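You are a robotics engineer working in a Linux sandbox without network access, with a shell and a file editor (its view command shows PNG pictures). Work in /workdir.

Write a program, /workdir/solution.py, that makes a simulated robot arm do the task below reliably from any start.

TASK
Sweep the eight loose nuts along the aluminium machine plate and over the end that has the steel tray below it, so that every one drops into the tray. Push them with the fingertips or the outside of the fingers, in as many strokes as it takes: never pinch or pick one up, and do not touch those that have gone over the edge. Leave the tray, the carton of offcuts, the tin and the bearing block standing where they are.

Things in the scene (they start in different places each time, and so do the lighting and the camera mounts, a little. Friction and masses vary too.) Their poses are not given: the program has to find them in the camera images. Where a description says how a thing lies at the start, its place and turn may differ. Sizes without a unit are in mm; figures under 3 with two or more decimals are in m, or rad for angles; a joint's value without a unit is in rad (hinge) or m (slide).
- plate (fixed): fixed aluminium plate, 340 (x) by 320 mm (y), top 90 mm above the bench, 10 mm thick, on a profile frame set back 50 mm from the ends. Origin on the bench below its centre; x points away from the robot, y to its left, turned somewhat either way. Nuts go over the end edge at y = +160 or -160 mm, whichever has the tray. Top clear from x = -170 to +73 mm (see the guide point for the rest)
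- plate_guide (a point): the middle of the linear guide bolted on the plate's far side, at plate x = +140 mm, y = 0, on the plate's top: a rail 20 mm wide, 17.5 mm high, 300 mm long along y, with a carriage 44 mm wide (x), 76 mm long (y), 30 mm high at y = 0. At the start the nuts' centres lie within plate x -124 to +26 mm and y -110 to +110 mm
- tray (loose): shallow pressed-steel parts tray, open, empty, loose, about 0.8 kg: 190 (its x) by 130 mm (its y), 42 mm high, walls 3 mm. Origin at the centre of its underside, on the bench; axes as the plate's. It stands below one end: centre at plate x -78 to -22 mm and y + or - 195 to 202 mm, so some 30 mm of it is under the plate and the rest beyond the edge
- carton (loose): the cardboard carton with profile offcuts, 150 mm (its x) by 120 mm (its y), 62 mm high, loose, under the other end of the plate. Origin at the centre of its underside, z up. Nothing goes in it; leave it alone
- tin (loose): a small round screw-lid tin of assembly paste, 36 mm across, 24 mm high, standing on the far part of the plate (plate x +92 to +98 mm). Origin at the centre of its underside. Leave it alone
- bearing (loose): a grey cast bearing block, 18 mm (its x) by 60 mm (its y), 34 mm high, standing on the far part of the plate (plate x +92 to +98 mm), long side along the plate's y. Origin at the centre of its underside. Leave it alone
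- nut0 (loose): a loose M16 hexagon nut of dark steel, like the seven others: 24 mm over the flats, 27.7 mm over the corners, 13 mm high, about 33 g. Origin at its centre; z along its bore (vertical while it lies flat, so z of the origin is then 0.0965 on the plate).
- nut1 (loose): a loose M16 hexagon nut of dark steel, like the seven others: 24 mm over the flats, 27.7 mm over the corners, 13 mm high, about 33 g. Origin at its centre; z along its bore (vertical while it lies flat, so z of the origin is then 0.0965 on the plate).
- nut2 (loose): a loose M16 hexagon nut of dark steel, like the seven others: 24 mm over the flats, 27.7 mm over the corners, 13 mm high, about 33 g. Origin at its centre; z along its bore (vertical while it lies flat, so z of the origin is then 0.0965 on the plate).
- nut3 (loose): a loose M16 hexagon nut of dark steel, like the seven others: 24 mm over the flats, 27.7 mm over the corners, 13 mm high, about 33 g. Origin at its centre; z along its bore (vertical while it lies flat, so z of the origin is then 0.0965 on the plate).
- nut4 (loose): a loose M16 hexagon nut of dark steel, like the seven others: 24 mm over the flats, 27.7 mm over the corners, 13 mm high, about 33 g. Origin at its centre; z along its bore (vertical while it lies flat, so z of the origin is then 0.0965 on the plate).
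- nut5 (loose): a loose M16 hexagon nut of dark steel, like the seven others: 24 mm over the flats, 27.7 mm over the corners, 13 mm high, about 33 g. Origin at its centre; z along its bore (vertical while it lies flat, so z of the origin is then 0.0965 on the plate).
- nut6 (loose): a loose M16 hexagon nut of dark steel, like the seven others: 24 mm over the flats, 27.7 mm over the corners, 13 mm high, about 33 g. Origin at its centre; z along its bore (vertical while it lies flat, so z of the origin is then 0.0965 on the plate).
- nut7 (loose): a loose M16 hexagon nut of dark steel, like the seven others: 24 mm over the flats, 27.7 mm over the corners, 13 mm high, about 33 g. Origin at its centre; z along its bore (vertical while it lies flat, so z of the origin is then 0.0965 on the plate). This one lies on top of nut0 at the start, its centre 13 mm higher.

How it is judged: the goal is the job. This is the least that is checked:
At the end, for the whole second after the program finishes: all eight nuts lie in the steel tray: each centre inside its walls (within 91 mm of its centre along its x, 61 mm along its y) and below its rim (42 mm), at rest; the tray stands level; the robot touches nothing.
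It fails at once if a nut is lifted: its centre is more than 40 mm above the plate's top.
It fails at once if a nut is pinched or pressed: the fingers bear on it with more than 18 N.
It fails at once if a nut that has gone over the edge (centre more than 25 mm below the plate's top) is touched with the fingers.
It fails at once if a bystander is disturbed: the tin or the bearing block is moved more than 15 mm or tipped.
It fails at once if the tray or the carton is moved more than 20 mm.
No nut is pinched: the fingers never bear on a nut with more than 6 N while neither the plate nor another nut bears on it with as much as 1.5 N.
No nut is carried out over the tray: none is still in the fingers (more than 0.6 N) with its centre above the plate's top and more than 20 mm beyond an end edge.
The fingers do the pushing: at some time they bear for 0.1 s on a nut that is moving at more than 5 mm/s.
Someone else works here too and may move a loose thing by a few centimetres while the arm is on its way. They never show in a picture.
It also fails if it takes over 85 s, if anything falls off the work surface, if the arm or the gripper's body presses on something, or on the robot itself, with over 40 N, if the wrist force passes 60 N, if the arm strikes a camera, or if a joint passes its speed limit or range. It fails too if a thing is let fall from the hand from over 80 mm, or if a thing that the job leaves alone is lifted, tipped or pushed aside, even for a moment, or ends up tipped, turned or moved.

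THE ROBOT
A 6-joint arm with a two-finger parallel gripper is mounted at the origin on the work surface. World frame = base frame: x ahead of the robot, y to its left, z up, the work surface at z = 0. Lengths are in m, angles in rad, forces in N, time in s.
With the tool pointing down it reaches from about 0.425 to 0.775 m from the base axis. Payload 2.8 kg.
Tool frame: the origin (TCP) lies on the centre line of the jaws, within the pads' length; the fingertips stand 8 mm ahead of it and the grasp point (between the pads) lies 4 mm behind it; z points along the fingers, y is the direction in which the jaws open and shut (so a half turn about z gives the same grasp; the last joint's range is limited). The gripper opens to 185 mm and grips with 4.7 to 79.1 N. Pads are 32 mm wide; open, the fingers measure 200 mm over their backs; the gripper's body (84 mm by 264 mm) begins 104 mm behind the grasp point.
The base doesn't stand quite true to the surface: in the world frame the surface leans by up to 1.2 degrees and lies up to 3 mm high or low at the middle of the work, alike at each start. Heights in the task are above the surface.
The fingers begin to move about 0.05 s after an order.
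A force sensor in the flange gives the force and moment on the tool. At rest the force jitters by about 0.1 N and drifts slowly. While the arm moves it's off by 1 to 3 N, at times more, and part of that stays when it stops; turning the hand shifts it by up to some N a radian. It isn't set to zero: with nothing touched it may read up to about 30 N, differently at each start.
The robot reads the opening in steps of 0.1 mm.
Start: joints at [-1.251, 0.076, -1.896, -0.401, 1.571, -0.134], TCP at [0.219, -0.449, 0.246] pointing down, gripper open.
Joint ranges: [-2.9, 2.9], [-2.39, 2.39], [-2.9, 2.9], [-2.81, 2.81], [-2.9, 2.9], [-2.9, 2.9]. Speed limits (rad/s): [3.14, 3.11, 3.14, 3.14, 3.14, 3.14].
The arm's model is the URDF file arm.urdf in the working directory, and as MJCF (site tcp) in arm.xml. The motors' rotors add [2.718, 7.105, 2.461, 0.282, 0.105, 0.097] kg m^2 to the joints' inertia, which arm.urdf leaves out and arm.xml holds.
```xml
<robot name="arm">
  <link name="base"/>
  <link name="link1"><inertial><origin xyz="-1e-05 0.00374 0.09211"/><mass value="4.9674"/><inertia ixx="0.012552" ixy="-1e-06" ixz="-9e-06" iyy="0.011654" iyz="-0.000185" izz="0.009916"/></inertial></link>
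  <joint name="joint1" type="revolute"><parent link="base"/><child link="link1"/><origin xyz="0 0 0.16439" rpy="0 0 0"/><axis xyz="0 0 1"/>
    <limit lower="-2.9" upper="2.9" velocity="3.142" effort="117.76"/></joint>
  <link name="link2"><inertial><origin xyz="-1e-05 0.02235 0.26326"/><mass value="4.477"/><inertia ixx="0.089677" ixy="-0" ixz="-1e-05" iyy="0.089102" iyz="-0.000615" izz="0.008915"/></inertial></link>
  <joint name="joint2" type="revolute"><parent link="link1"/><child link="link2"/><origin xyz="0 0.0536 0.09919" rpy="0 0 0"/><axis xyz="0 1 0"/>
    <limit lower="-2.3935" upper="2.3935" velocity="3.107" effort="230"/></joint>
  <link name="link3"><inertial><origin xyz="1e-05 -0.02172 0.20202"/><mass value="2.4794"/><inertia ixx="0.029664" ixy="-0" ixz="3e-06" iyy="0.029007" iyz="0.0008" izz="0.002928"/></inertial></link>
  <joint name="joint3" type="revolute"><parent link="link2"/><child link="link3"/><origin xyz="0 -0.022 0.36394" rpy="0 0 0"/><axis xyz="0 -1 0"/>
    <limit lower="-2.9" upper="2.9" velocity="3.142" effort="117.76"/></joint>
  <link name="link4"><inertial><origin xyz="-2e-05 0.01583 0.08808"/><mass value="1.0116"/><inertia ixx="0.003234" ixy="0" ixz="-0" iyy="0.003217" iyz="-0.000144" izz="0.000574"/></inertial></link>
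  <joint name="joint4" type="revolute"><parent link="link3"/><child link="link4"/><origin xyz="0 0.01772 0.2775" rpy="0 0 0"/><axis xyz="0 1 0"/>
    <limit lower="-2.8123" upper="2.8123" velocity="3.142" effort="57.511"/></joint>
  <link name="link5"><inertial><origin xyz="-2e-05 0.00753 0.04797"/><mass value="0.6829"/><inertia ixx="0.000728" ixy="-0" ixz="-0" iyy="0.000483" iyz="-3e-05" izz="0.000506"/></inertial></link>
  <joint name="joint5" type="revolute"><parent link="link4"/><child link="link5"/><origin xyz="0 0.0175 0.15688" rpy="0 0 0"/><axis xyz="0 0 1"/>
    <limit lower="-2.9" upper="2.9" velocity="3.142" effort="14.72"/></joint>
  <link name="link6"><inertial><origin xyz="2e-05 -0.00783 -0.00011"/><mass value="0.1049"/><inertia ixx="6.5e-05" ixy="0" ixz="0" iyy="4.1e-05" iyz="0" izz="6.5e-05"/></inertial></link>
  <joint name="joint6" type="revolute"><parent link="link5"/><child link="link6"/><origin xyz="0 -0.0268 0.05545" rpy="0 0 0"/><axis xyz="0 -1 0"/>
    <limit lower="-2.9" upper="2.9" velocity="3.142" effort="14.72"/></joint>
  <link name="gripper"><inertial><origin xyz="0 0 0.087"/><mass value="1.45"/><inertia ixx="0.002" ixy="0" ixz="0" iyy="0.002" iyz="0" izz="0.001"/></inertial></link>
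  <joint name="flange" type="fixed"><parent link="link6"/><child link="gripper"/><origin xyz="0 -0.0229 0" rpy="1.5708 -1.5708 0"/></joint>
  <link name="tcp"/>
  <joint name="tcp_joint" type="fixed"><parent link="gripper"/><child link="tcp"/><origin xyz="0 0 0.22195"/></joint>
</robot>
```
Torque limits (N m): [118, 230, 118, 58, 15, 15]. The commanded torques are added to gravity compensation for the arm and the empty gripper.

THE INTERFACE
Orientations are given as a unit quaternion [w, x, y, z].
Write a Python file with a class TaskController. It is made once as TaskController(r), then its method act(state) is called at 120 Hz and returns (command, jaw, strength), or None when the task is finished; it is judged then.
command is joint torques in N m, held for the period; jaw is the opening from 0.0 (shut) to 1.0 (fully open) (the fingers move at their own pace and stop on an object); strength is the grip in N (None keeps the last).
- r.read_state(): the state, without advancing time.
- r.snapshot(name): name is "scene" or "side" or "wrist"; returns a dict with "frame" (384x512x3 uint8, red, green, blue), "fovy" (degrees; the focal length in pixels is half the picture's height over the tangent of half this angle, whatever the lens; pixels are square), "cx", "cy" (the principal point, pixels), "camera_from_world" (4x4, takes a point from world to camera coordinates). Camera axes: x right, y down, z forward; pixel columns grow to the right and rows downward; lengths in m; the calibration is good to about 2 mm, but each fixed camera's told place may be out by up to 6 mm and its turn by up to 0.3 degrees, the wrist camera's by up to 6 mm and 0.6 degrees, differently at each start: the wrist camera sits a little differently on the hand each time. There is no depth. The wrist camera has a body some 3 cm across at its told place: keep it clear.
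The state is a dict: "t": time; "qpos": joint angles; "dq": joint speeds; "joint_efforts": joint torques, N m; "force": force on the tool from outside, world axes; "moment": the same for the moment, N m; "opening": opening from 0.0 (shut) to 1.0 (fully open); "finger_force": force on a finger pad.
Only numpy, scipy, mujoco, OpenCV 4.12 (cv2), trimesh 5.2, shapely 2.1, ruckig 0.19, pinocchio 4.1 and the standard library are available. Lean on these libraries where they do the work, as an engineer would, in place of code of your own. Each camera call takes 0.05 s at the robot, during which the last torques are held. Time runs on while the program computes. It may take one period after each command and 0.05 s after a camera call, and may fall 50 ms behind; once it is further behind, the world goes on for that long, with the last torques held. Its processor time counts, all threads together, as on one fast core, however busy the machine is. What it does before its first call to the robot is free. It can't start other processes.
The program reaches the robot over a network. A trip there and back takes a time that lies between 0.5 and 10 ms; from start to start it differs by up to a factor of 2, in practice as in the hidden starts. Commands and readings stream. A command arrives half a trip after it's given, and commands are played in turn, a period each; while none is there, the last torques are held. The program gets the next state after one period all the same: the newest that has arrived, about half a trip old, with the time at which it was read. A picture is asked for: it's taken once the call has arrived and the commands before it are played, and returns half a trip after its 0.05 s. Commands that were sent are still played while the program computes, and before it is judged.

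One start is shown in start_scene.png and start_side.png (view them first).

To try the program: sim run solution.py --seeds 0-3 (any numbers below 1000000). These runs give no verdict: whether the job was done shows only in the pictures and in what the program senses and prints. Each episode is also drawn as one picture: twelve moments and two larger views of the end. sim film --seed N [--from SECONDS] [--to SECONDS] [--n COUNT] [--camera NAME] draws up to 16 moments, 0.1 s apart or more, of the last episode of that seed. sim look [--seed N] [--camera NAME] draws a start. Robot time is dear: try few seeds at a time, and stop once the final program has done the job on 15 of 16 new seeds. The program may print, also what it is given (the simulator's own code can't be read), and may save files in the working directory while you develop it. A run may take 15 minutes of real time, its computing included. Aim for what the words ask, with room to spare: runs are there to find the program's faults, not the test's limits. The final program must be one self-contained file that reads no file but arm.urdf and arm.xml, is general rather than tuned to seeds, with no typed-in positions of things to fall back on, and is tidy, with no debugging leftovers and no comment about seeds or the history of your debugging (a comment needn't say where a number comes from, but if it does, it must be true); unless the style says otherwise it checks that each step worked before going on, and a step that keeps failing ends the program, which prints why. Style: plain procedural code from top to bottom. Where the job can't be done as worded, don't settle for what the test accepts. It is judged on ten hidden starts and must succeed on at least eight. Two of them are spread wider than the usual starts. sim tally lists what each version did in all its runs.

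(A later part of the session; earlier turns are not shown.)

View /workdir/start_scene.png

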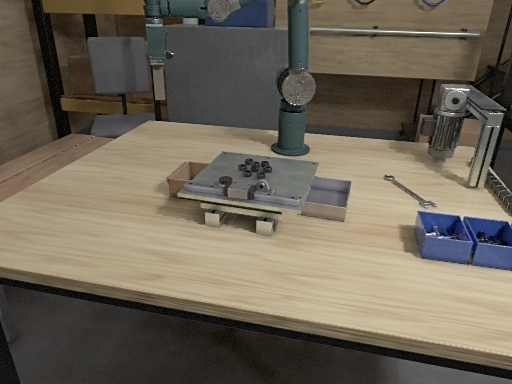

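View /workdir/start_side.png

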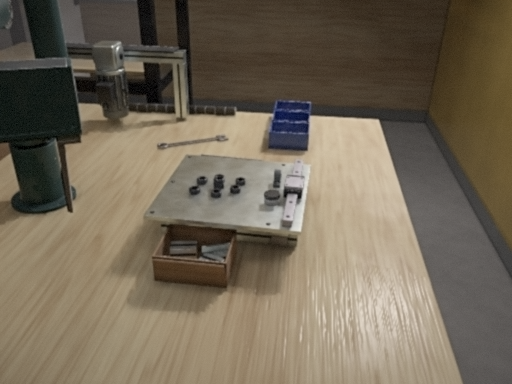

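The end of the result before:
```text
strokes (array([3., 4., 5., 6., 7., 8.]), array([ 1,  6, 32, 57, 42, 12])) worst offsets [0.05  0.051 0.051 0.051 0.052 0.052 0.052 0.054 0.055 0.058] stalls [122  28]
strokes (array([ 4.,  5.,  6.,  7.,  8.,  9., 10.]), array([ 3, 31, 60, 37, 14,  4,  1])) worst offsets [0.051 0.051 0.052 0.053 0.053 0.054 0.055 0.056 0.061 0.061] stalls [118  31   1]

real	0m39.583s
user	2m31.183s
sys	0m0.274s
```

```bash
cd /workdir; sed -n '/^# -* planning/,$p' solution.py; awk 'length>120' solution.py; sim run solution.py --seeds 100-105
```

```text
# ---------------------------------------------------------------- planning

def room_beside(start, stop, heading, nuts):
    """Gap between each nut and the area that the fingertips sweep from start to stop."""
    line = shapely.LineString([start - BLADE[1] * heading, stop + BLADE[1] * heading])
    return shapely.distance(line.buffer(BLADE[0], cap_style="flat"), shapely.points(nuts)) - NUT_RADIUS


def choose_stroke(nuts, tray, drops, bad_starts):
    """The safest stroke, or None if the fingers fit behind no nut.

    Good strokes have room to land, brush no other nut, run square to the edge and drop their nut
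    well inside the tray, away from earlier drops. A nut without one is first pushed sideways.
    """
    end = np.sign(tray[1])
    aims = np.clip(tray[0] + np.linspace(-AIM_SPREAD, AIM_SPREAD, 15), 0.035 - PLATE[0], CLEAR_X - 0.040)
    strokes = []
    for index, nut in enumerate(nuts):
        others = np.delete(nuts, index, axis=0)
        goals = [(x, end * (PLATE[1] + OVERRUN)) for x in aims]
        if abs(nut[0] - tray[0]) > AIM_SPREAD:
            goals += [(tray[0], np.clip(nut[1] + shift, -0.125, 0.125)) for shift in (-0.04, 0, 0.04)]
        for goal, standoff in product(np.array(goals), (0.012, 0.007)):
            heading = (goal - nut) / np.linalg.norm(goal - nut)
            start = nut - (NUT_RADIUS + standoff + BLADE[1]) * heading
            landing_room = room_beside(start, start, heading, nuts).min()
            farthest_x = start[0] + np.abs(heading[::-1]) @ BLADE
            if landing_room < LANDING_GAP or farthest_x > CLEAR_X - 0.003:
                continue
            over_edge = abs(goal[1]) > PLATE[1]
            drop = goal[0] + FLIGHT * heading[0]
            if over_edge and abs(drop - tray[0]) > AIM_SPREAD:
                continue
            brushed = np.clip(1 - room_beside(nut, goal, heading, others) / 0.004, 0, 2)
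            across = np.array([heading[1], -heading[0]])
            strays = drop + 2 * NUT_RADIUS * np.sign((others - nut) @ across) * across[0]
            stray_risk = ((others[:, 0] - tray[0]) ** 2 + (strays - tray[0]) ** 2) / AIM_SPREAD**2
            turn = np.arctan(-heading[0] / heading[1]) if heading[1] else np.pi / 2
            cost = (brushed @ (1.5 + stray_risk)
                    - landing_room / LANDING_GAP
                    + 0.4 * ((drop - tray[0]) / AIM_SPREAD) ** 2
                    + 0.5 * np.exp(-((np.array(drops) - drop) / 0.02) ** 2).sum()
                    + 1.5 * turn**2
                    + 3 * sum(np.linalg.norm(start - bad) < 0.01 for bad in bad_starts)
                    + (0 if over_edge else 12))
            stop = goal - (NUT_RADIUS - 0.002 + BLADE[1]) * heading
            strokes.append(SimpleNamespace(nut=nut, drop=drop, start=start, stop=stop, heading=heading,
                                           turn=turn, over_edge=over_edge, cost=cost))
    return min(strokes, key=lambda stroke: stroke.cost, default=None)


# ---------------------------------------------------------------- steps of the job

def overview(arm, plate, y):
    """Picture of the plate's clear part and what stands below its ends."""
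    return (yield from look_from(arm, over_plate(plate, (-0.070, y), LOOK_HEIGHT)))


def touch(arm, plate, spot):
    """World point where the fingertips meet the plate at this spot, or None if they do not."""
    lean = lean_for(plate, [spot])
    yield from move(arm, over_plate(plate, spot, SAFE_HEIGHT, 0, lean))
    reached = yield from move(arm, over_plate(plate, spot, 0.016, 0, lean), 0.06, 0.6, BUMP_FORCE)
    touched = reached and not (yield from move(arm, over_plate(plate, spot, -0.011, 0, lean), 0.01, 0.2, TOUCH_FORCE))
    corners = transform(fingertip_frame(arm.state["qpos"]), [[-BLADE[0], 0, 0], [BLADE[0], 0, 0]])
    yield from rise(arm)
    return corners[corners[:, 2].argmin()] if touched else None


def survey(arm):
    """Measure the plate and calibrate the wrist camera on it, with the hand turned three ways."""
    fixed_views = [arm.robot.snapshot("scene"), arm.robot.snapshot("side")]
    rough = find_plate_roughly(fixed_views)
    yield from move(arm, arm.pose + [0.12, 0.03, 0.10, 0, 0])      # up, and wide of the base
    for height in 0.30, 0.33:
        views = []
        for turn in -1.3, 0.0, 1.3:
            views.append((yield from look_from(arm, over_plate(rough, (0, 0.03 * turn), height, turn))))
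        views.append((yield from overview(arm, rough, 0.0)))
        rough = find_plate_roughly(fixed_views + views)
        fit = fit_plate(views, rough)
        if fit is None:
            continue
        plate, mounting = fit
        nuts = find_nuts(remounted(views[-1], mounting), plate)
        touches = []
        for x, y in (0.01, 0.145), (-0.10, 0.145), (-0.10, -0.145), (0.01, -0.145):
            spots = [(x + shift, y) for shift in (0, -0.015, 0.015)]
            spot = max(spots, key=lambda xy: np.linalg.norm(nuts - xy, axis=1).min(initial=0.07))
            touches.append((yield from touch(arm, plate, spot)))
        yield from rest(arm, 0.1)
        touches = [point for point in touches if point is not None]
        fit = fit_plate(views, plate, touches) if len(touches) >= 3 else None
        if fit is not None:
            plate, arm.mounting = fit
            return plate
    raise StepFailed("the pictures and touches do not agree on where the plate is")


def push(arm, plate, stroke):
    """Make the stroke. Returns None if it ran to its end, otherwise the reason why not."""
    lean = lean_for(plate, [stroke.start, stroke.stop])
    aside = stroke.start - 0.020 * np.array([np.cos(stroke.turn), np.sin(stroke.turn)])      # to see past the fingers
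    view = yield from look_from(arm, over_plate(plate, aside, CHECK_HEIGHT, stroke.turn, lean))
    nuts = find_nuts(view, plate)
    if arm.state["opening"] > 0.02:
        return "the fingers were not shut"
    if np.linalg.norm(nuts - stroke.nut, axis=1).min(initial=1) > 0.008:
        return "the nut was no longer in its place"
    if room_beside(stroke.start, stroke.start, stroke.heading, nuts).min() < LANDING_GAP / 3:
        return "a nut lay where the fingers were to land"
    yield from move(arm, over_plate(plate, stroke.start, SAFE_HEIGHT, stroke.turn, lean))
    start, stop = (over_plate(plate, xy, PUSH_HEIGHT, stroke.turn, lean) for xy in (stroke.start, stroke.stop))
    landed = yield from move(arm, start, 0.05, 0.6, BUMP_FORCE)
    pushed = landed and (yield from move(arm, stop, 0.14, 0.4, BUMP_FORCE))
    yield from rise(arm)
    return None if pushed else "the fingers bumped into something"


def sweep(arm, plate):
    """Look and push until two different views show no nut on the plate."""
    ends, drops, bad_starts = [-1, 1], [], []
    fewest, failures, trouble = np.inf, 0, None
    while True:
        view = yield from overview(arm, plate, np.mean(ends) * (0.04 if failures % 2 else 0.08))
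        nuts, tray = find_nuts(view, plate), find_tray(view, plate, ends)
        if len(nuts) == 0 and drops:
            view = yield from overview(arm, plate, ends[0] * 0.26)
            nuts = find_nuts(view, plate)
            if len(nuts) == 0:
                return
        failures = 0 if len(nuts) < fewest else failures + 1
        fewest = min(fewest, len(nuts))
        if failures > MAX_FAILURES:
            raise StepFailed(trouble or "the strokes take no more nuts off the plate")
        if arm.state["t"] > LAST_STROKE_TIME:
            raise StepFailed("time is running out with nuts still on the plate")
        if tray is None:
            trouble = "the tray is not to be seen"
            continue
        ends = [np.sign(tray[1])]
        stroke = choose_stroke(nuts, tray, drops, bad_starts)
        if stroke is None:
            trouble = "there is no nut with room for the fingers behind it"
            continue
        trouble = yield from push(arm, plate, stroke)
        if trouble:
            print(f"Stroke broken off: {trouble}.")
            bad_starts.append(stroke.start)
        elif stroke.over_edge:
            drops.append(stroke.drop)


def job(robot):
    state = yield
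    tip = fingertip_frame(state["qpos"])
    yaw, lean, _ = Rotation.from_matrix(tip[:3, :3]).as_euler("ZYX")
    pose = np.r_[tip[:3, 3], yaw, lean]
    arm = SimpleNamespace(robot=robot, state=state, pose=pose, q=inverse_kinematics(pose, state["qpos"]),
                          dq=np.zeros(6), integral=np.zeros(6), mounting=np.eye(4))
    try:
        plate = yield from survey(arm)
        yield from sweep(arm, plate)
        print("Done: no nut is left on the plate.")
    except StepFailed as reason:
        print(f"Stopped: {reason}.")
    yield from rest(arm, 0.3)


class TaskController:
    def __init__(self, r):
        self.steps = job(r)
        next(self.steps)

    def act(self, state):
        try:
            return self.steps.send(state)
        except StopIteration:
            return None
seed 100: ran (55.03 s, 0.66 s of it while the program computed)
  peaks (forces smoothed over 0.04 s; joint_speed as a share of its limit): {'wrist_N': 8.05, 'joint_speed': 0.7}
  printed:
    Done: no nut is left on the plate.
seed 101: ran (56.92 s, 0.66 s of it while the program computed)
  peaks (forces smoothed over 0.04 s; joint_speed as a share of its limit): {'wrist_N': 4.4, 'joint_speed': 0.64}
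  printed:
    Done: no nut is left on the plate.
seed 102: ran (42.66 s, 0.75 s of it while the program computed)
  peaks (forces smoothed over 0.04 s; joint_speed as a share of its limit): {'wrist_N': 8.08, 'joint_speed': 0.65}
  printed:
    Done: no nut is left on the plate.
seed 103: ran (56.27 s, 0.77 s of it while the program computed)
  peaks (forces smoothed over 0.04 s; joint_speed as a share of its limit): {'wrist_N': 4.66, 'joint_speed': 0.74}
  printed:
    Done: no nut is left on the plate.
seed 104: ran (56.17 s, 0.62 s of it while the program computed)
  peaks (forces smoothed over 0.04 s; joint_speed as a share of its limit): {'wrist_N': 4.49, 'joint_speed': 0.68}
  printed:
    Done: no nut is left on the plate.
seed 105: ran (54.03 s, 0.67 s of it while the program computed)
  peaks (forces smoothed over 0.04 s; joint_speed as a share of its limit): {'wrist_N': 5.38, 'joint_speed': 0.72}
  printed:
    Done: no nut is left on the plate.
seed 100 drawn, picture: /workdir/pics/film_30_100.png
seed 101 drawn, picture: /workdir/pics/film_30_101.png
seed 102 drawn, picture: /workdir/pics/film_30_102.png
seed 103 drawn, picture: /workdir/pics/film_30_103.png
seed 104 drawn, picture: /workdir/pics/film_30_104.png
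seed 105 drawn, picture: /workdir/pics/film_30_105.png
6 run
```

```bash
cd /workdir; cat > dev/ends.py <<'E'
import sys,glob,cv2,numpy as np,os
o=[]
for s in sys.argv[1:]:
    im=cv2.imread(max(glob.glob(f'pics/film_*_{s}.png'),key=os.path.getmtime))
    a=cv2.resize(im[705:955,190:460],None,fx=2.4,fy=2.4,interpolation=cv2.INTER_CUBIC);a=(255*np.clip(a/170,0,1)**.75).astype(np.uint8)
    b=np.hstack([cv2.resize(im[y+70:y+160,x+90:x+230],(324,208),interpolation=cv2.INTER_CUBIC) for x,y in((0,0),(900,450))])
    cv2.putText(a,s,(5,25),0,.9,(0,0,255),2);o.append(np.vstack([a,b]))
o+=[o[0]*0]*(-len(o)%3);cv2.imwrite('dev/m.png',np.vstack([np.hstack(o[i:i+3]) for i in range(0,len(o),3)]))
E
python dev/ends.py 100 101 102 103 104 105
```

View /workdir/dev/m.png

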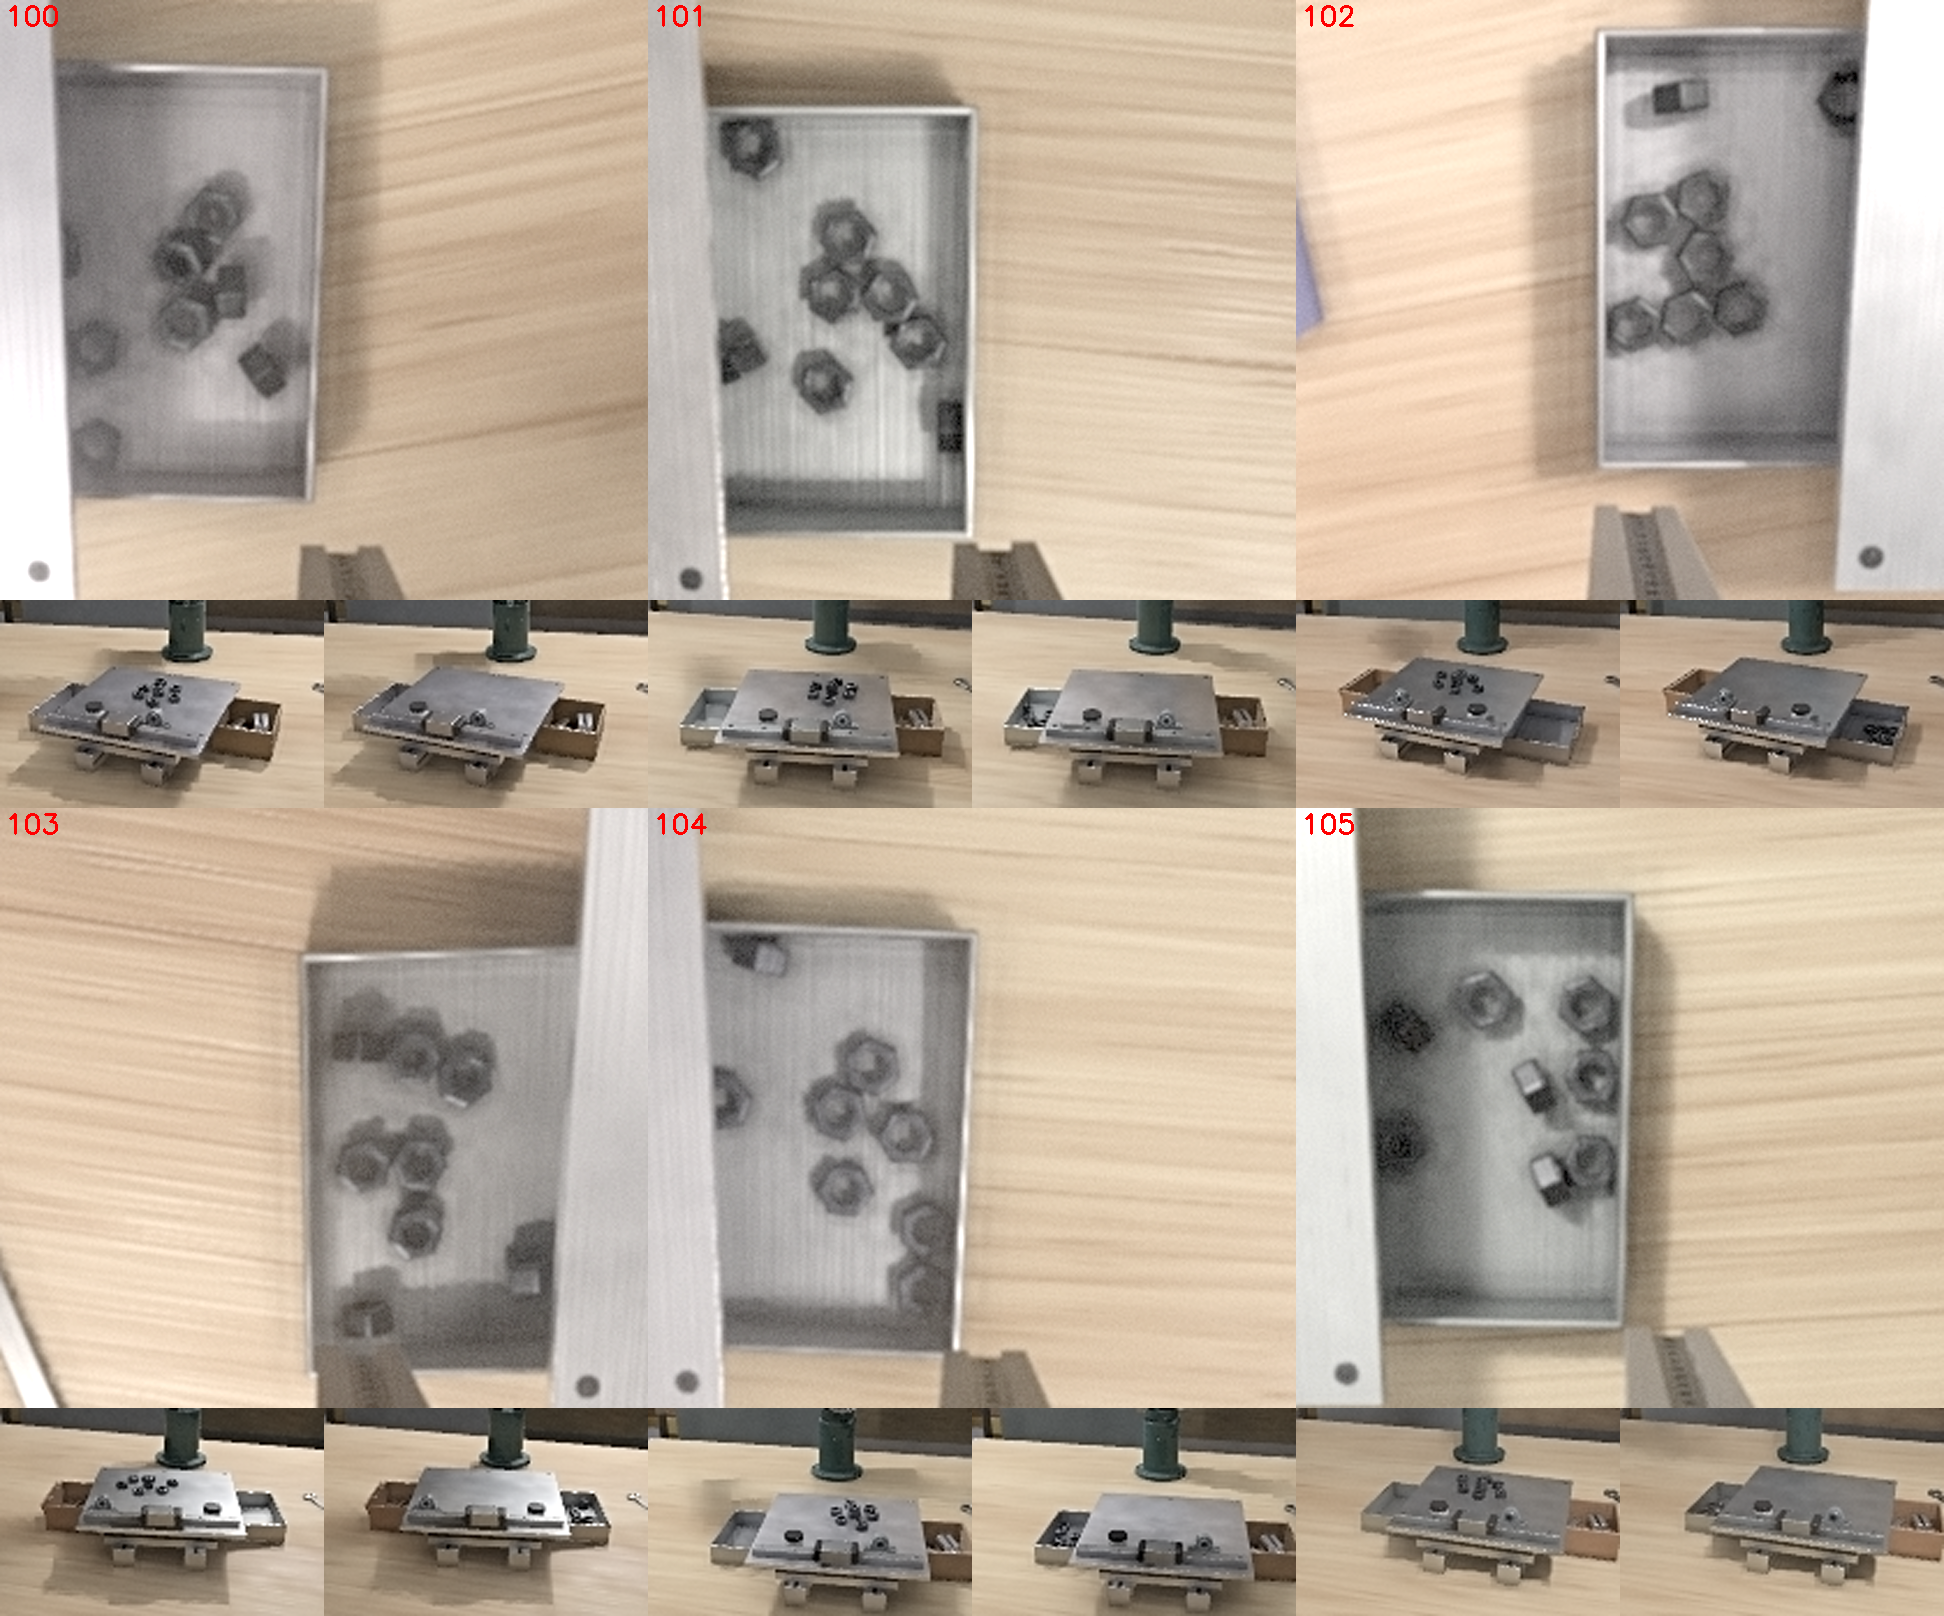

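```bash
cd /workdir; sim run solution.py --seeds 106-110 | grep -v drawn; python dev/ends.py 106 107 108 109 110
```

View /workdir/dev/m.png

```text
seed 106: ran (57.31 s, 0.75 s of it while the program computed)
  peaks (forces smoothed over 0.04 s; joint_speed as a share of its limit): {'wrist_N': 4.39, 'joint_speed': 0.68}
  printed:
    Done: no nut is left on the plate.
seed 107: ran (56.24 s, 0.7 s of it while the program computed)
  peaks (forces smoothed over 0.04 s; joint_speed as a share of its limit): {'wrist_N': 4.29, 'joint_speed': 0.65}
  printed:
    Done: no nut is left on the plate.
seed 108: ran (56.03 s, 0.75 s of it while the program computed)
  peaks (forces smoothed over 0.04 s; joint_speed as a share of its limit): {'wrist_N': 4.12, 'joint_speed': 0.7}
  printed:
    Done: no nut is left on the plate.
seed 109: ran (55.88 s, 0.62 s of it while the program computed)
  peaks (forces smoothed over 0.04 s; joint_speed as a share of its limit): {'wrist_N': 5.42, 'joint_speed': 0.7}
  printed:
    Done: no nut is left on the plate.
seed 110: ran (51.87 s, 0.72 s of it while the program computed)
  peaks (forces smoothed over 0.04 s; joint_speed as a share of its limit): {'wrist_N': 4.46, 'joint_speed': 0.64}
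  printed:
    Done: no nut is left on the plate.
5 run
```

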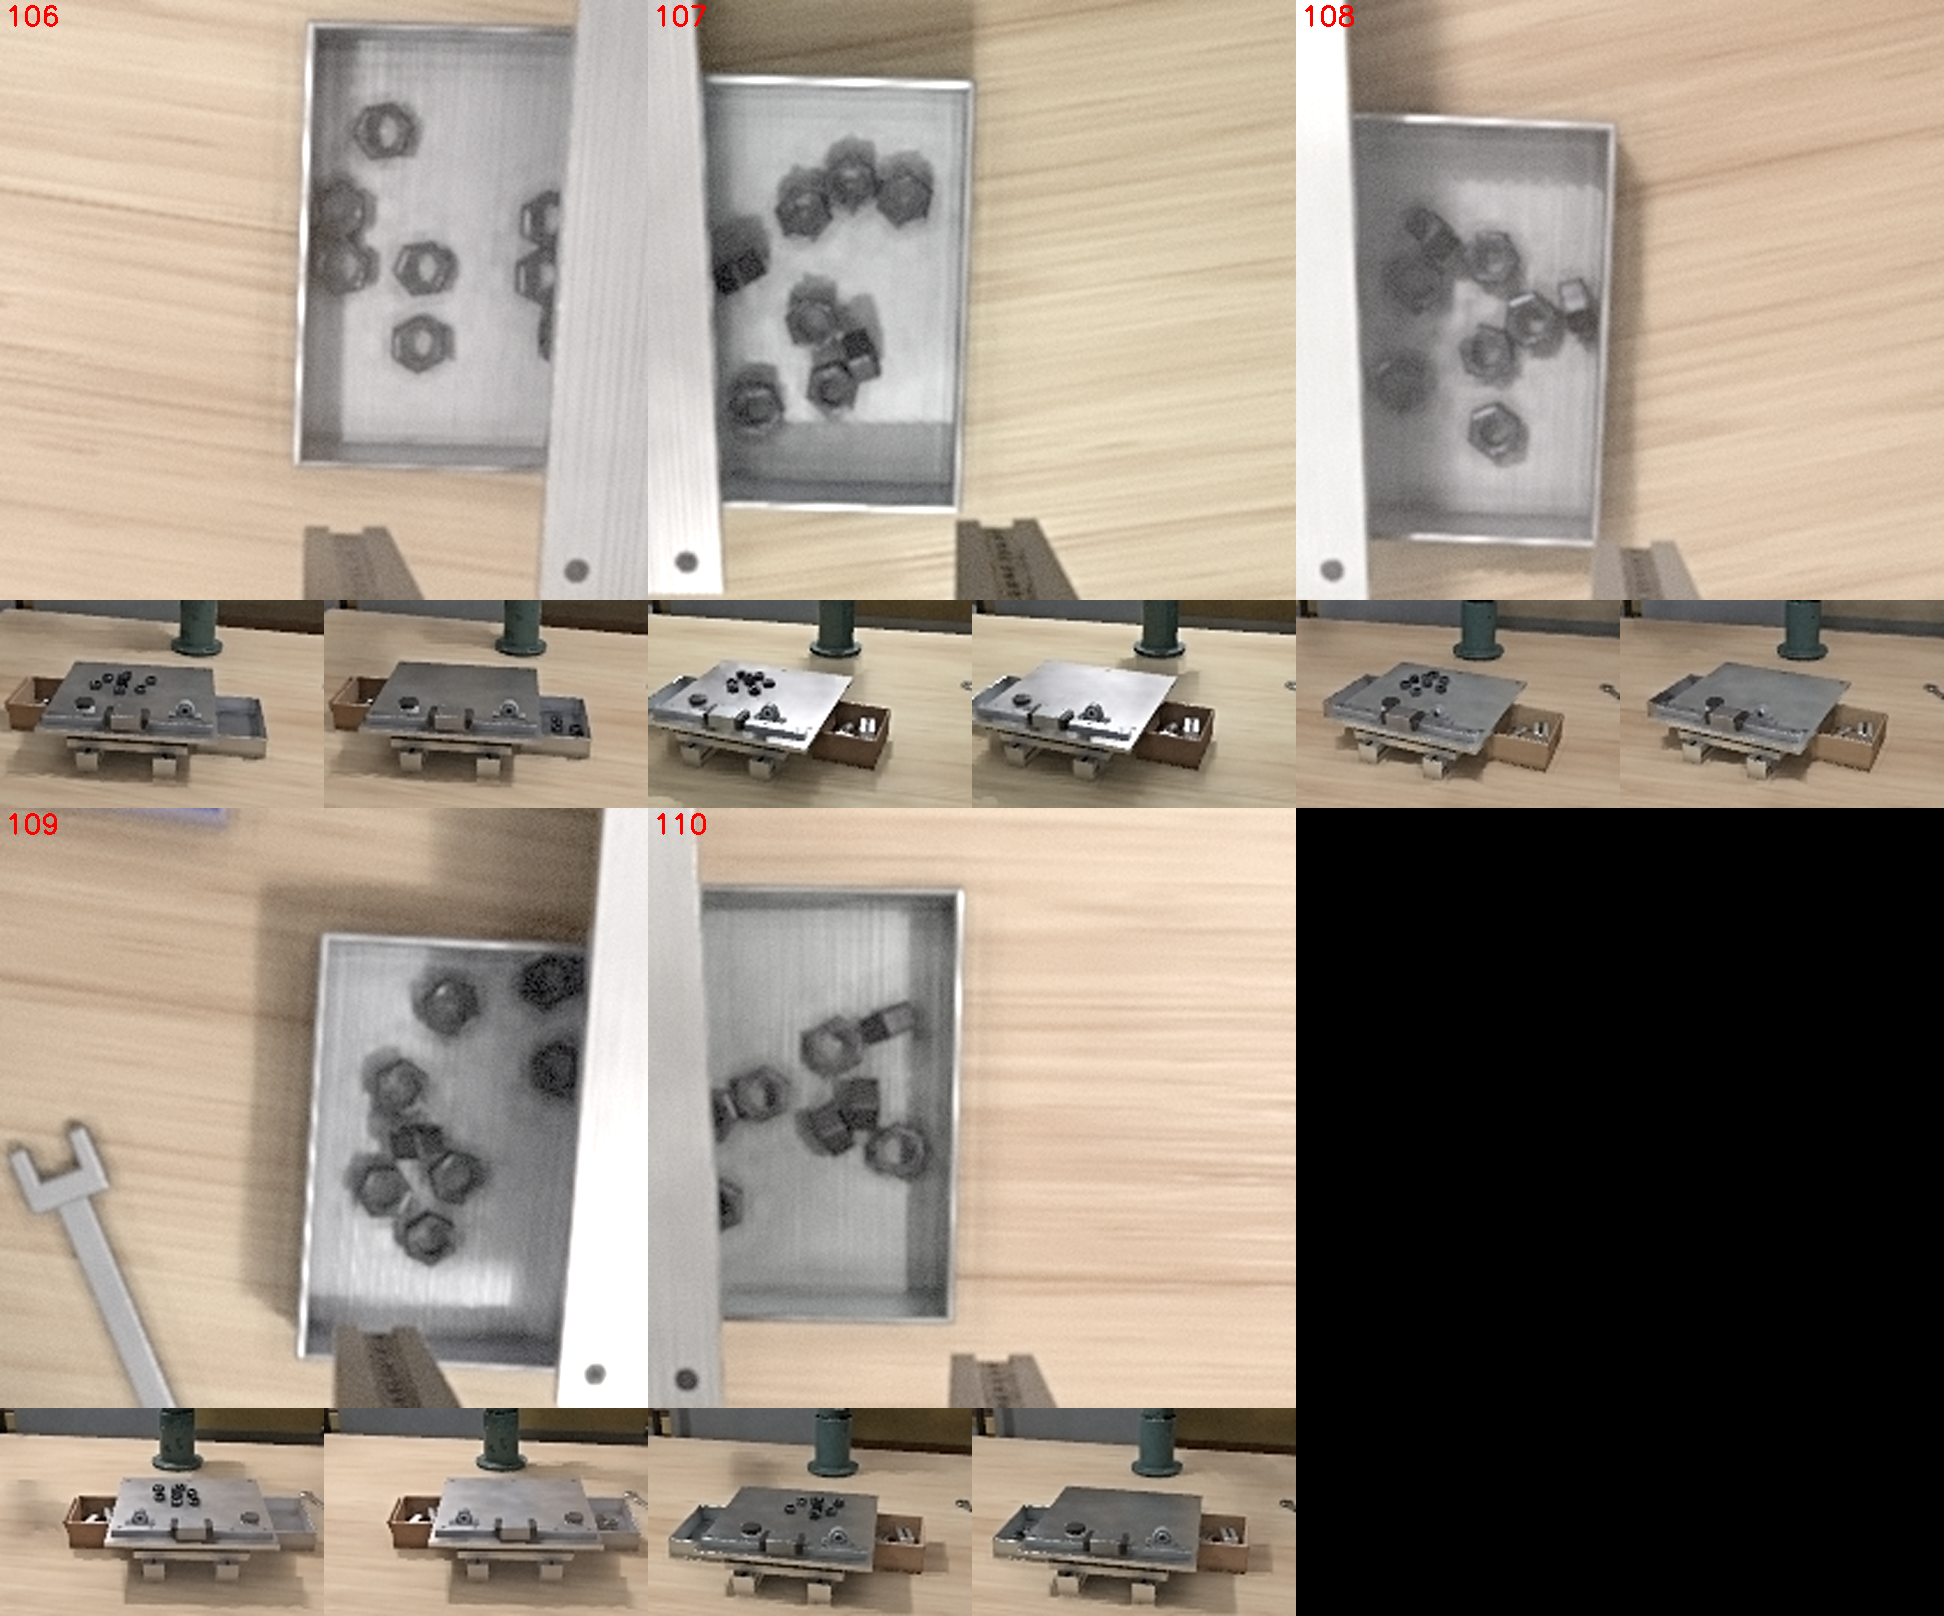

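```bash
cd /workdir; sim run solution.py --seeds 111-115 | grep -v drawn; python dev/ends.py 111 112 113 114 115; sim tally
```

View /workdir/dev/m.png

```text
seed 111: ran (55.66 s, 0.69 s of it while the program computed)
  peaks (forces smoothed over 0.04 s; joint_speed as a share of its limit): {'wrist_N': 5.77, 'joint_speed': 0.73}
  printed:
    Done: no nut is left on the plate.
seed 112: ran (61.33 s, 0.78 s of it while the program computed)
  peaks (forces smoothed over 0.04 s; joint_speed as a share of its limit): {'wrist_N': 6.92, 'joint_speed': 0.68}
  printed:
    Done: no nut is left on the plate.
seed 113: ran (59.56 s, 0.69 s of it while the program computed)
  peaks (forces smoothed over 0.04 s; joint_speed as a share of its limit): {'wrist_N': 5.52, 'joint_speed': 0.66}
  printed:
    Stroke broken off: the nut was no longer in its place.
    Done: no nut is left on the plate.
seed 114: ran (58.18 s, 0.82 s of it while the program computed)
  peaks (forces smoothed over 0.04 s; joint_speed as a share of its limit): {'wrist_N': 5.15, 'joint_speed': 0.69}
  printed:
    Done: no nut is left on the plate.
seed 115: ran (55.33 s, 0.69 s of it while the program computed)
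  peaks (forces smoothed over 0.04 s; joint_speed as a share of its limit): {'wrist_N': 5.46, 'joint_speed': 0.69}
  printed:
    Done: no nut is left on the plate.
5 run
version 1, dev/probe.py: 1 runs, on seeds 0; peak wrist force 0 N, highest fall 0 mm, largest shift of a thing to be left alone 0 mm
version 2, dev/collect.py: 1 runs, on seeds 0; peak wrist force 4 N, highest fall 0 mm, largest shift of a thing to be left alone 0 mm
version 3, dev/collect.py: 7 runs, on seeds 1,3-4,7,9-11; peak wrist force 4 N, highest fall 0 mm, largest shift of a thing to be left alone 0 mm
version 4, dev/dbg.py: 1 runs, on seeds 0; peak wrist force 6 N, highest fall 60 mm, largest shift of a thing to be left alone 0 mm
version 5, dev/dbg.py: 6 runs, on seeds 1,3,7,9-11; peak wrist force 10 N, highest fall 74 mm, largest shift of a thing to be left alone 0 mm
version 6, dev/dbg.py: 4 runs, on seeds 2,4-5,10; peak wrist force 6 N, highest fall 0 mm, largest shift of a thing to be left alone 0 mm
version 7, dev/dbg.py: 4 runs, on seeds 2,4-5,10; peak wrist force 9 N, highest fall 69 mm, largest shift of a thing to be left alone 0 mm
version 8, solution.py as it stands: 16 runs, on seeds 100-115; peak wrist force 8 N, highest fall 69 mm, largest shift of a thing to be left alone 0 mm
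```

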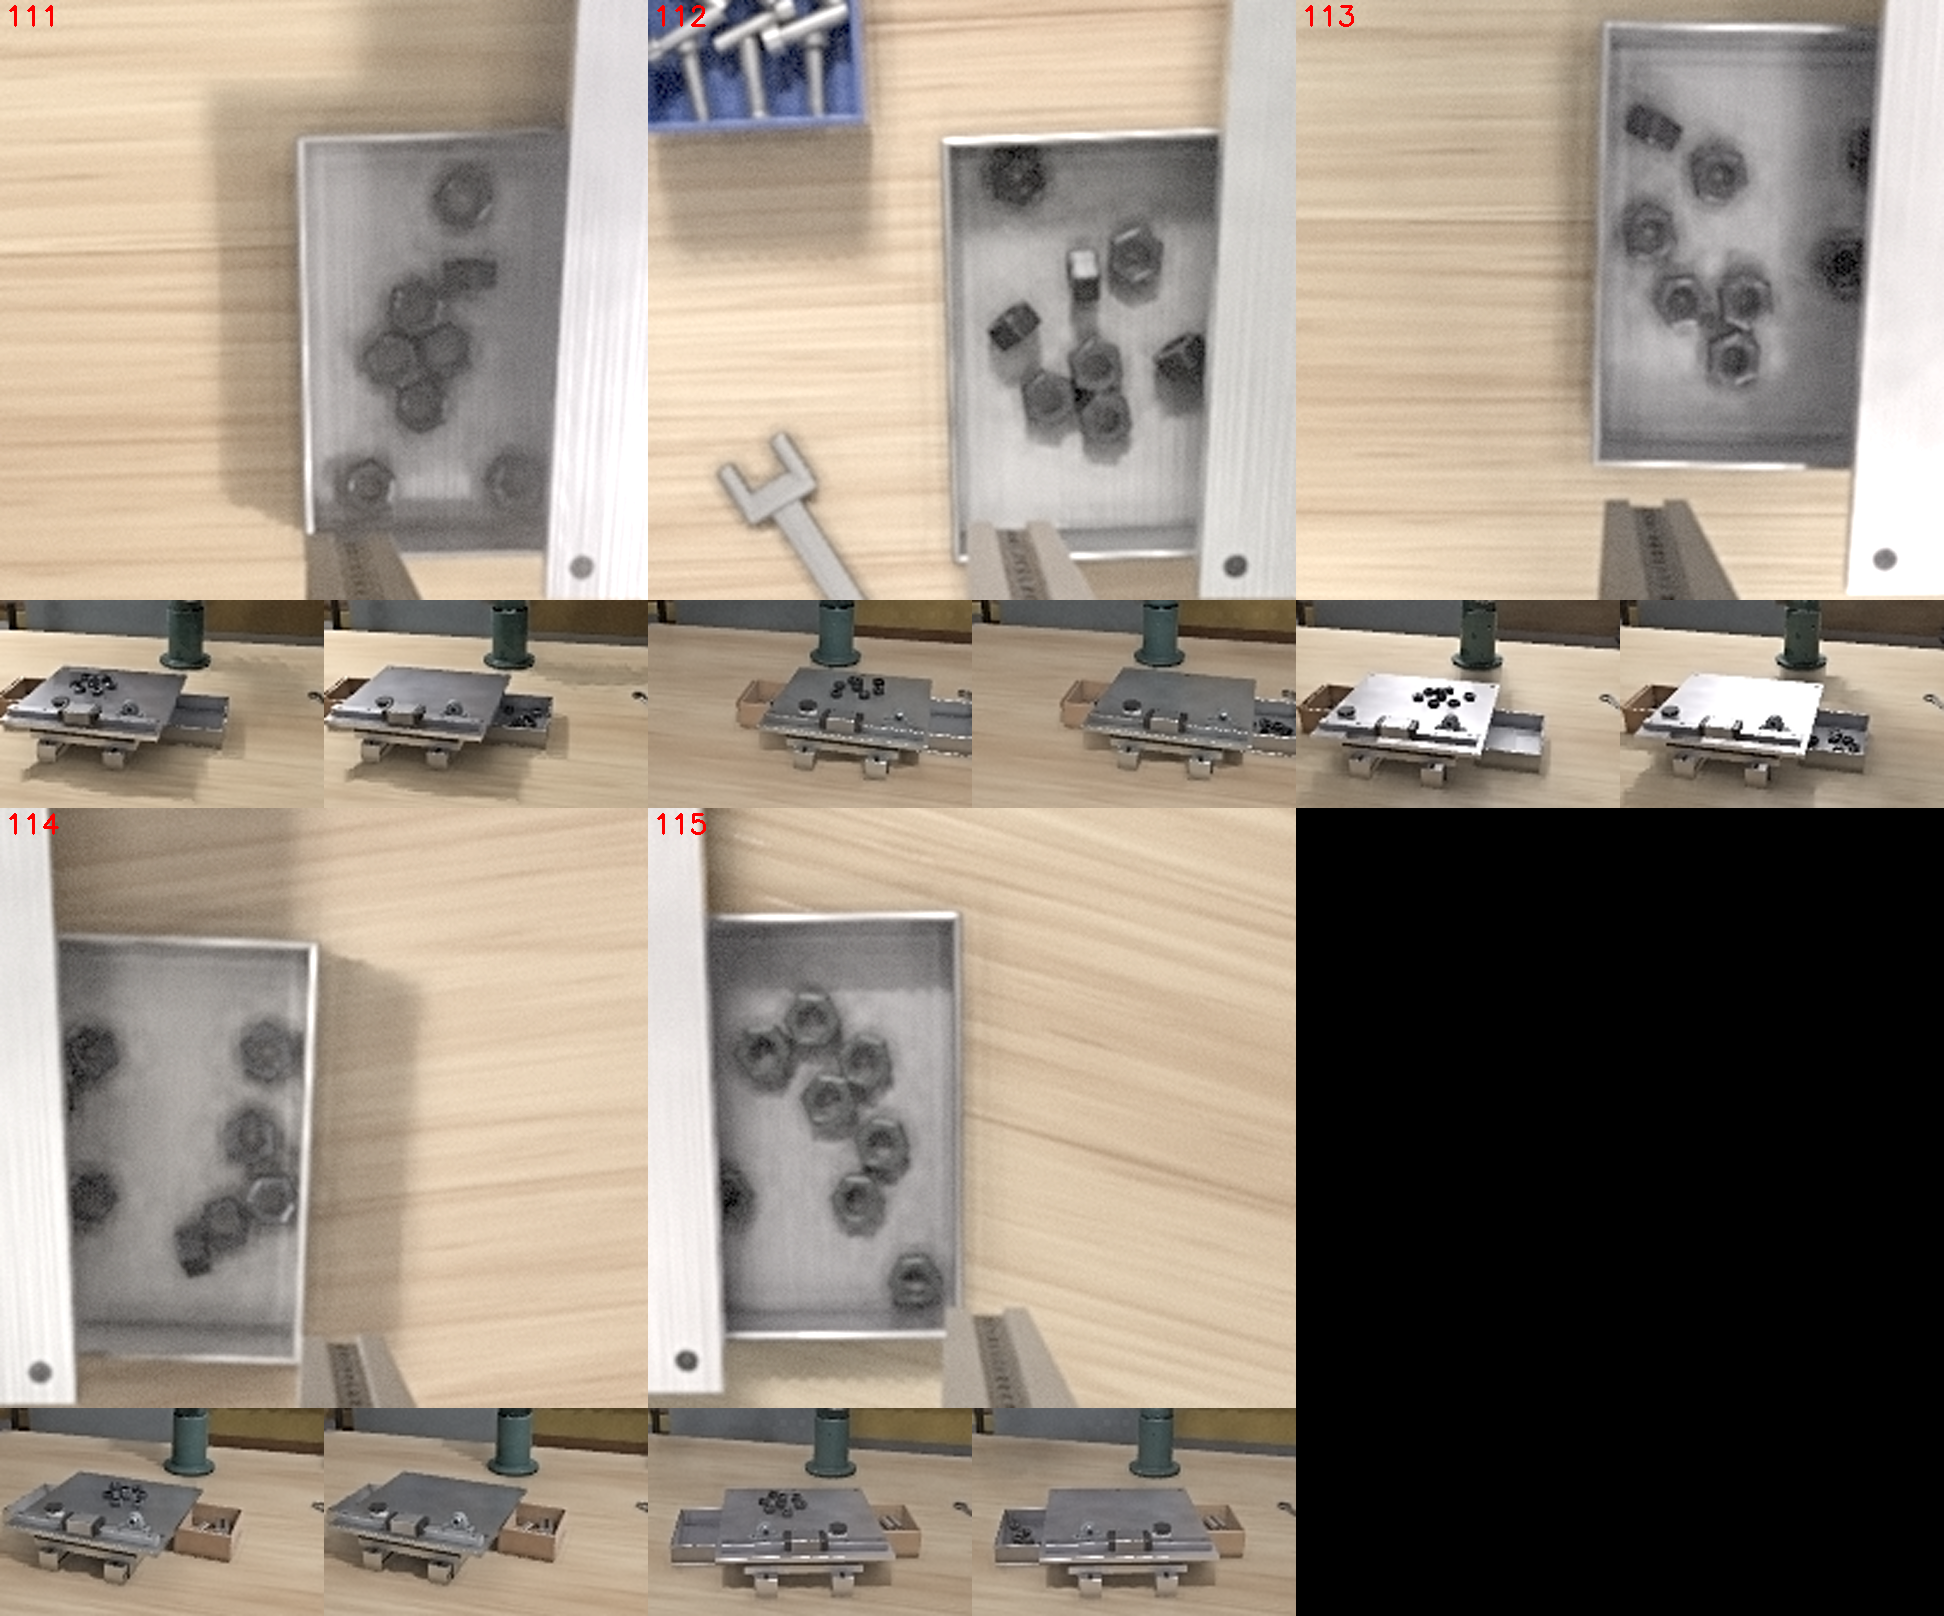

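```bash
cd /workdir; sim tally solution.py; sim film --seed 114 --from 22 --to 58 --n 16 --camera side; python -c "
import cv2,glob
im=cv2.imread(sorted(glob.glob('pics/film_[0-9]*_114.png'))[0]);cv2.imwrite('dev/m.png',cv2.resize(im[800:1050,700:1050],None,fx=4,fy=4,interpolation=cv2.INTER_CUBIC))"
cat > dev/fall.py <<'E'
import numpy as np,mujoco
from multiprocessing import Pool
V=' '.join(f'{.01385*np.cos(a)} {.01385*np.sin(a)} {z}' for a in np.arange(6)*np.pi/3 for z in(-.0065,.0065))
def run(a):
    seed,n,v=a;g=np.random.default_rng(seed)
    m=mujoco.MjModel.from_xml_string(f'<mujoco><option timestep=".001" cone="elliptic"/><default><geom friction="{g.uniform(.25,.6)}" solref=".005 1"/></default><asset><mesh name="n" vertex="{V}"/></asset><worldbody><geom type="plane" size="1 1 1" pos="0 0 -.087"/><geom type="box" size=".17 .16 .005" pos="0 0 -.005"/><body mocap="true" pos="0 0 .3"><geom type="box" size=".016 .0075 .03" friction=".7"/></body>'+'<body><freejoint/><geom type="mesh" mesh="n" mass=".033"/></body>'*n+'</worldbody></mujoco>');d=mujoco.MjData(m)
    Q=d.qpos.reshape(n,7);Q[:,:2]=[0,.11]+g.normal(0,.001,(n,2));Q[:,2]=.0065+.0131*np.arange(n);y=g.uniform(0,3,n);Q[:,3]=np.cos(y);Q[:,6]=np.sin(y)
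    p=.08;z=Q[:,2].copy();f=0
    for k in range(int(70/v)+700):
        p+=.001*min(v,np.sqrt(.8*max(.15-p,0)));d.mocap_pos[0]=[0,p,.033];mujoco.mj_step(m,d);c=set(d.contact.geom.ravel())
        for i in range(n):
            f=max(f,z[i]-Q[i,2])
            if i+3 in c:z[i]=Q[i,2]
    return f*1e3
P=Pool(4)
for n in 1,2:
    for v in .03,.07,.14: print(n,v,np.percentile(P.map(run,[(s,n,v) for s in range(60)]),[0,50,90,100]).round())
E
python dev/fall.py
```

View /workdir/dev/m.png

```text
version 1, dev/probe.py: 1 runs, on seeds 0; peak wrist force 0 N, highest fall 0 mm, largest shift of a thing to be left alone 0 mm
version 2, dev/collect.py: 1 runs, on seeds 0; peak wrist force 4 N, highest fall 0 mm, largest shift of a thing to be left alone 0 mm
version 3, dev/collect.py: 7 runs, on seeds 1,3-4,7,9-11; peak wrist force 4 N, highest fall 0 mm, largest shift of a thing to be left alone 0 mm
version 4, dev/dbg.py: 1 runs, on seeds 0; peak wrist force 6 N, highest fall 60 mm, largest shift of a thing to be left alone 0 mm
version 5, dev/dbg.py: 6 runs, on seeds 1,3,7,9-11; peak wrist force 10 N, highest fall 74 mm, largest shift of a thing to be left alone 0 mm
version 6, dev/dbg.py: 4 runs, on seeds 2,4-5,10; peak wrist force 6 N, highest fall 0 mm, largest shift of a thing to be left alone 0 mm
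version 7, dev/dbg.py: 4 runs, on seeds 2,4-5,10; peak wrist force 9 N, highest fall 69 mm, largest shift of a thing to be left alone 0 mm
version 8, solution.py as it stands: 16 runs, on seeds 100-115; peak wrist force 8 N, highest fall 69 mm, largest shift of a thing to be left alone 0 mm
picture: /workdir/pics/part_0_114.png
1 0.03 [80. 82. 84. 85.]
1 0.07 [78. 81. 83. 83.]
1 0.14 [77. 81. 83. 84.]
2 0.03 [69. 86. 88. 90.]
2 0.07 [18. 86. 88. 89.]
2 0.14 [22. 85. 87. 90.]
```

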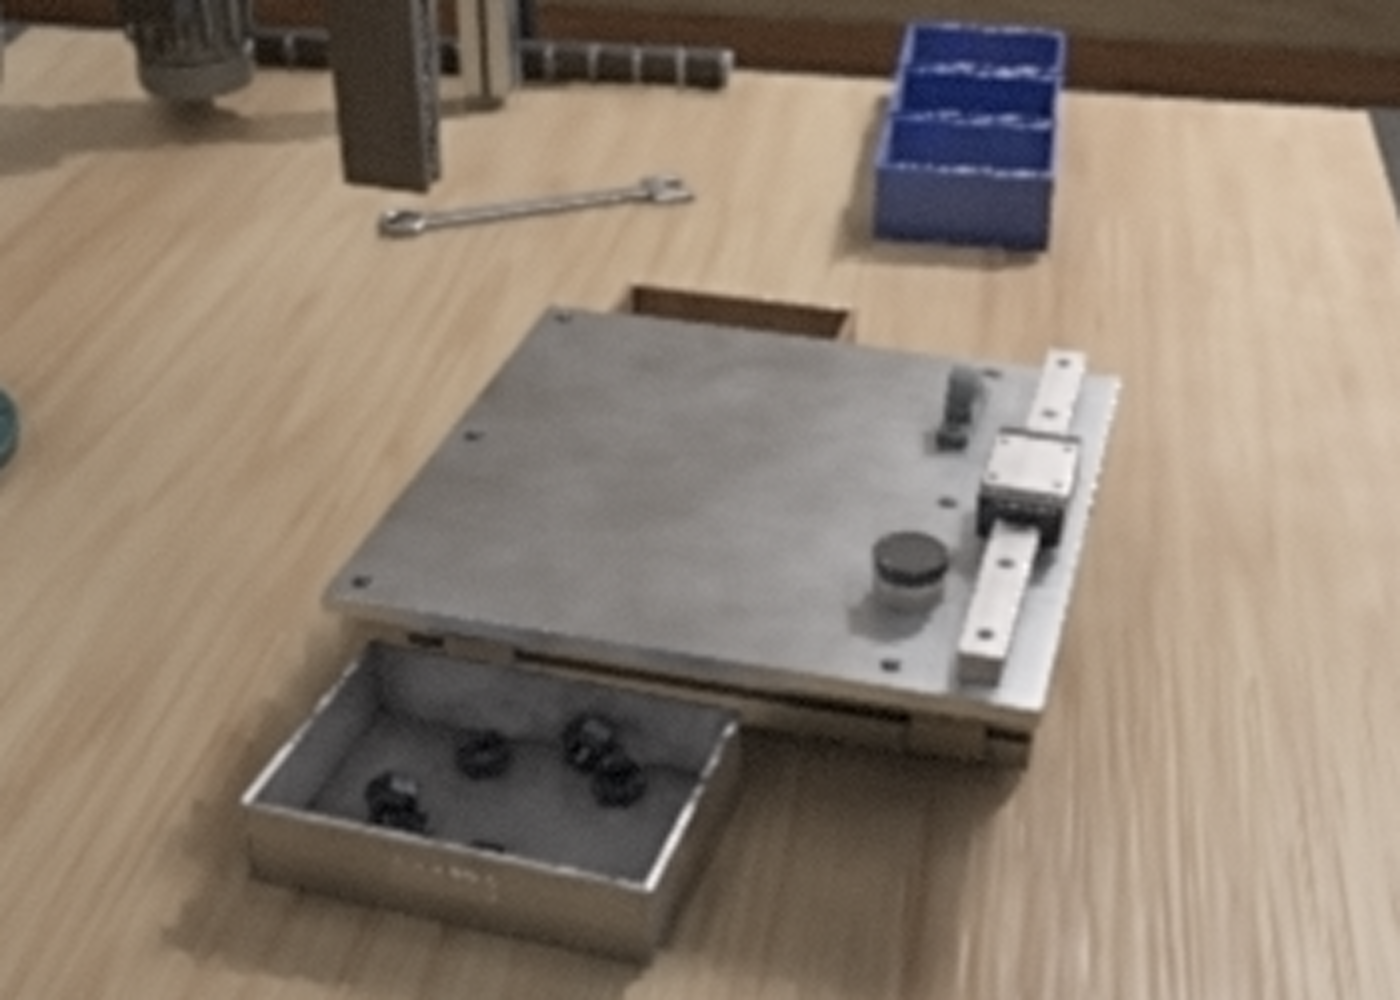

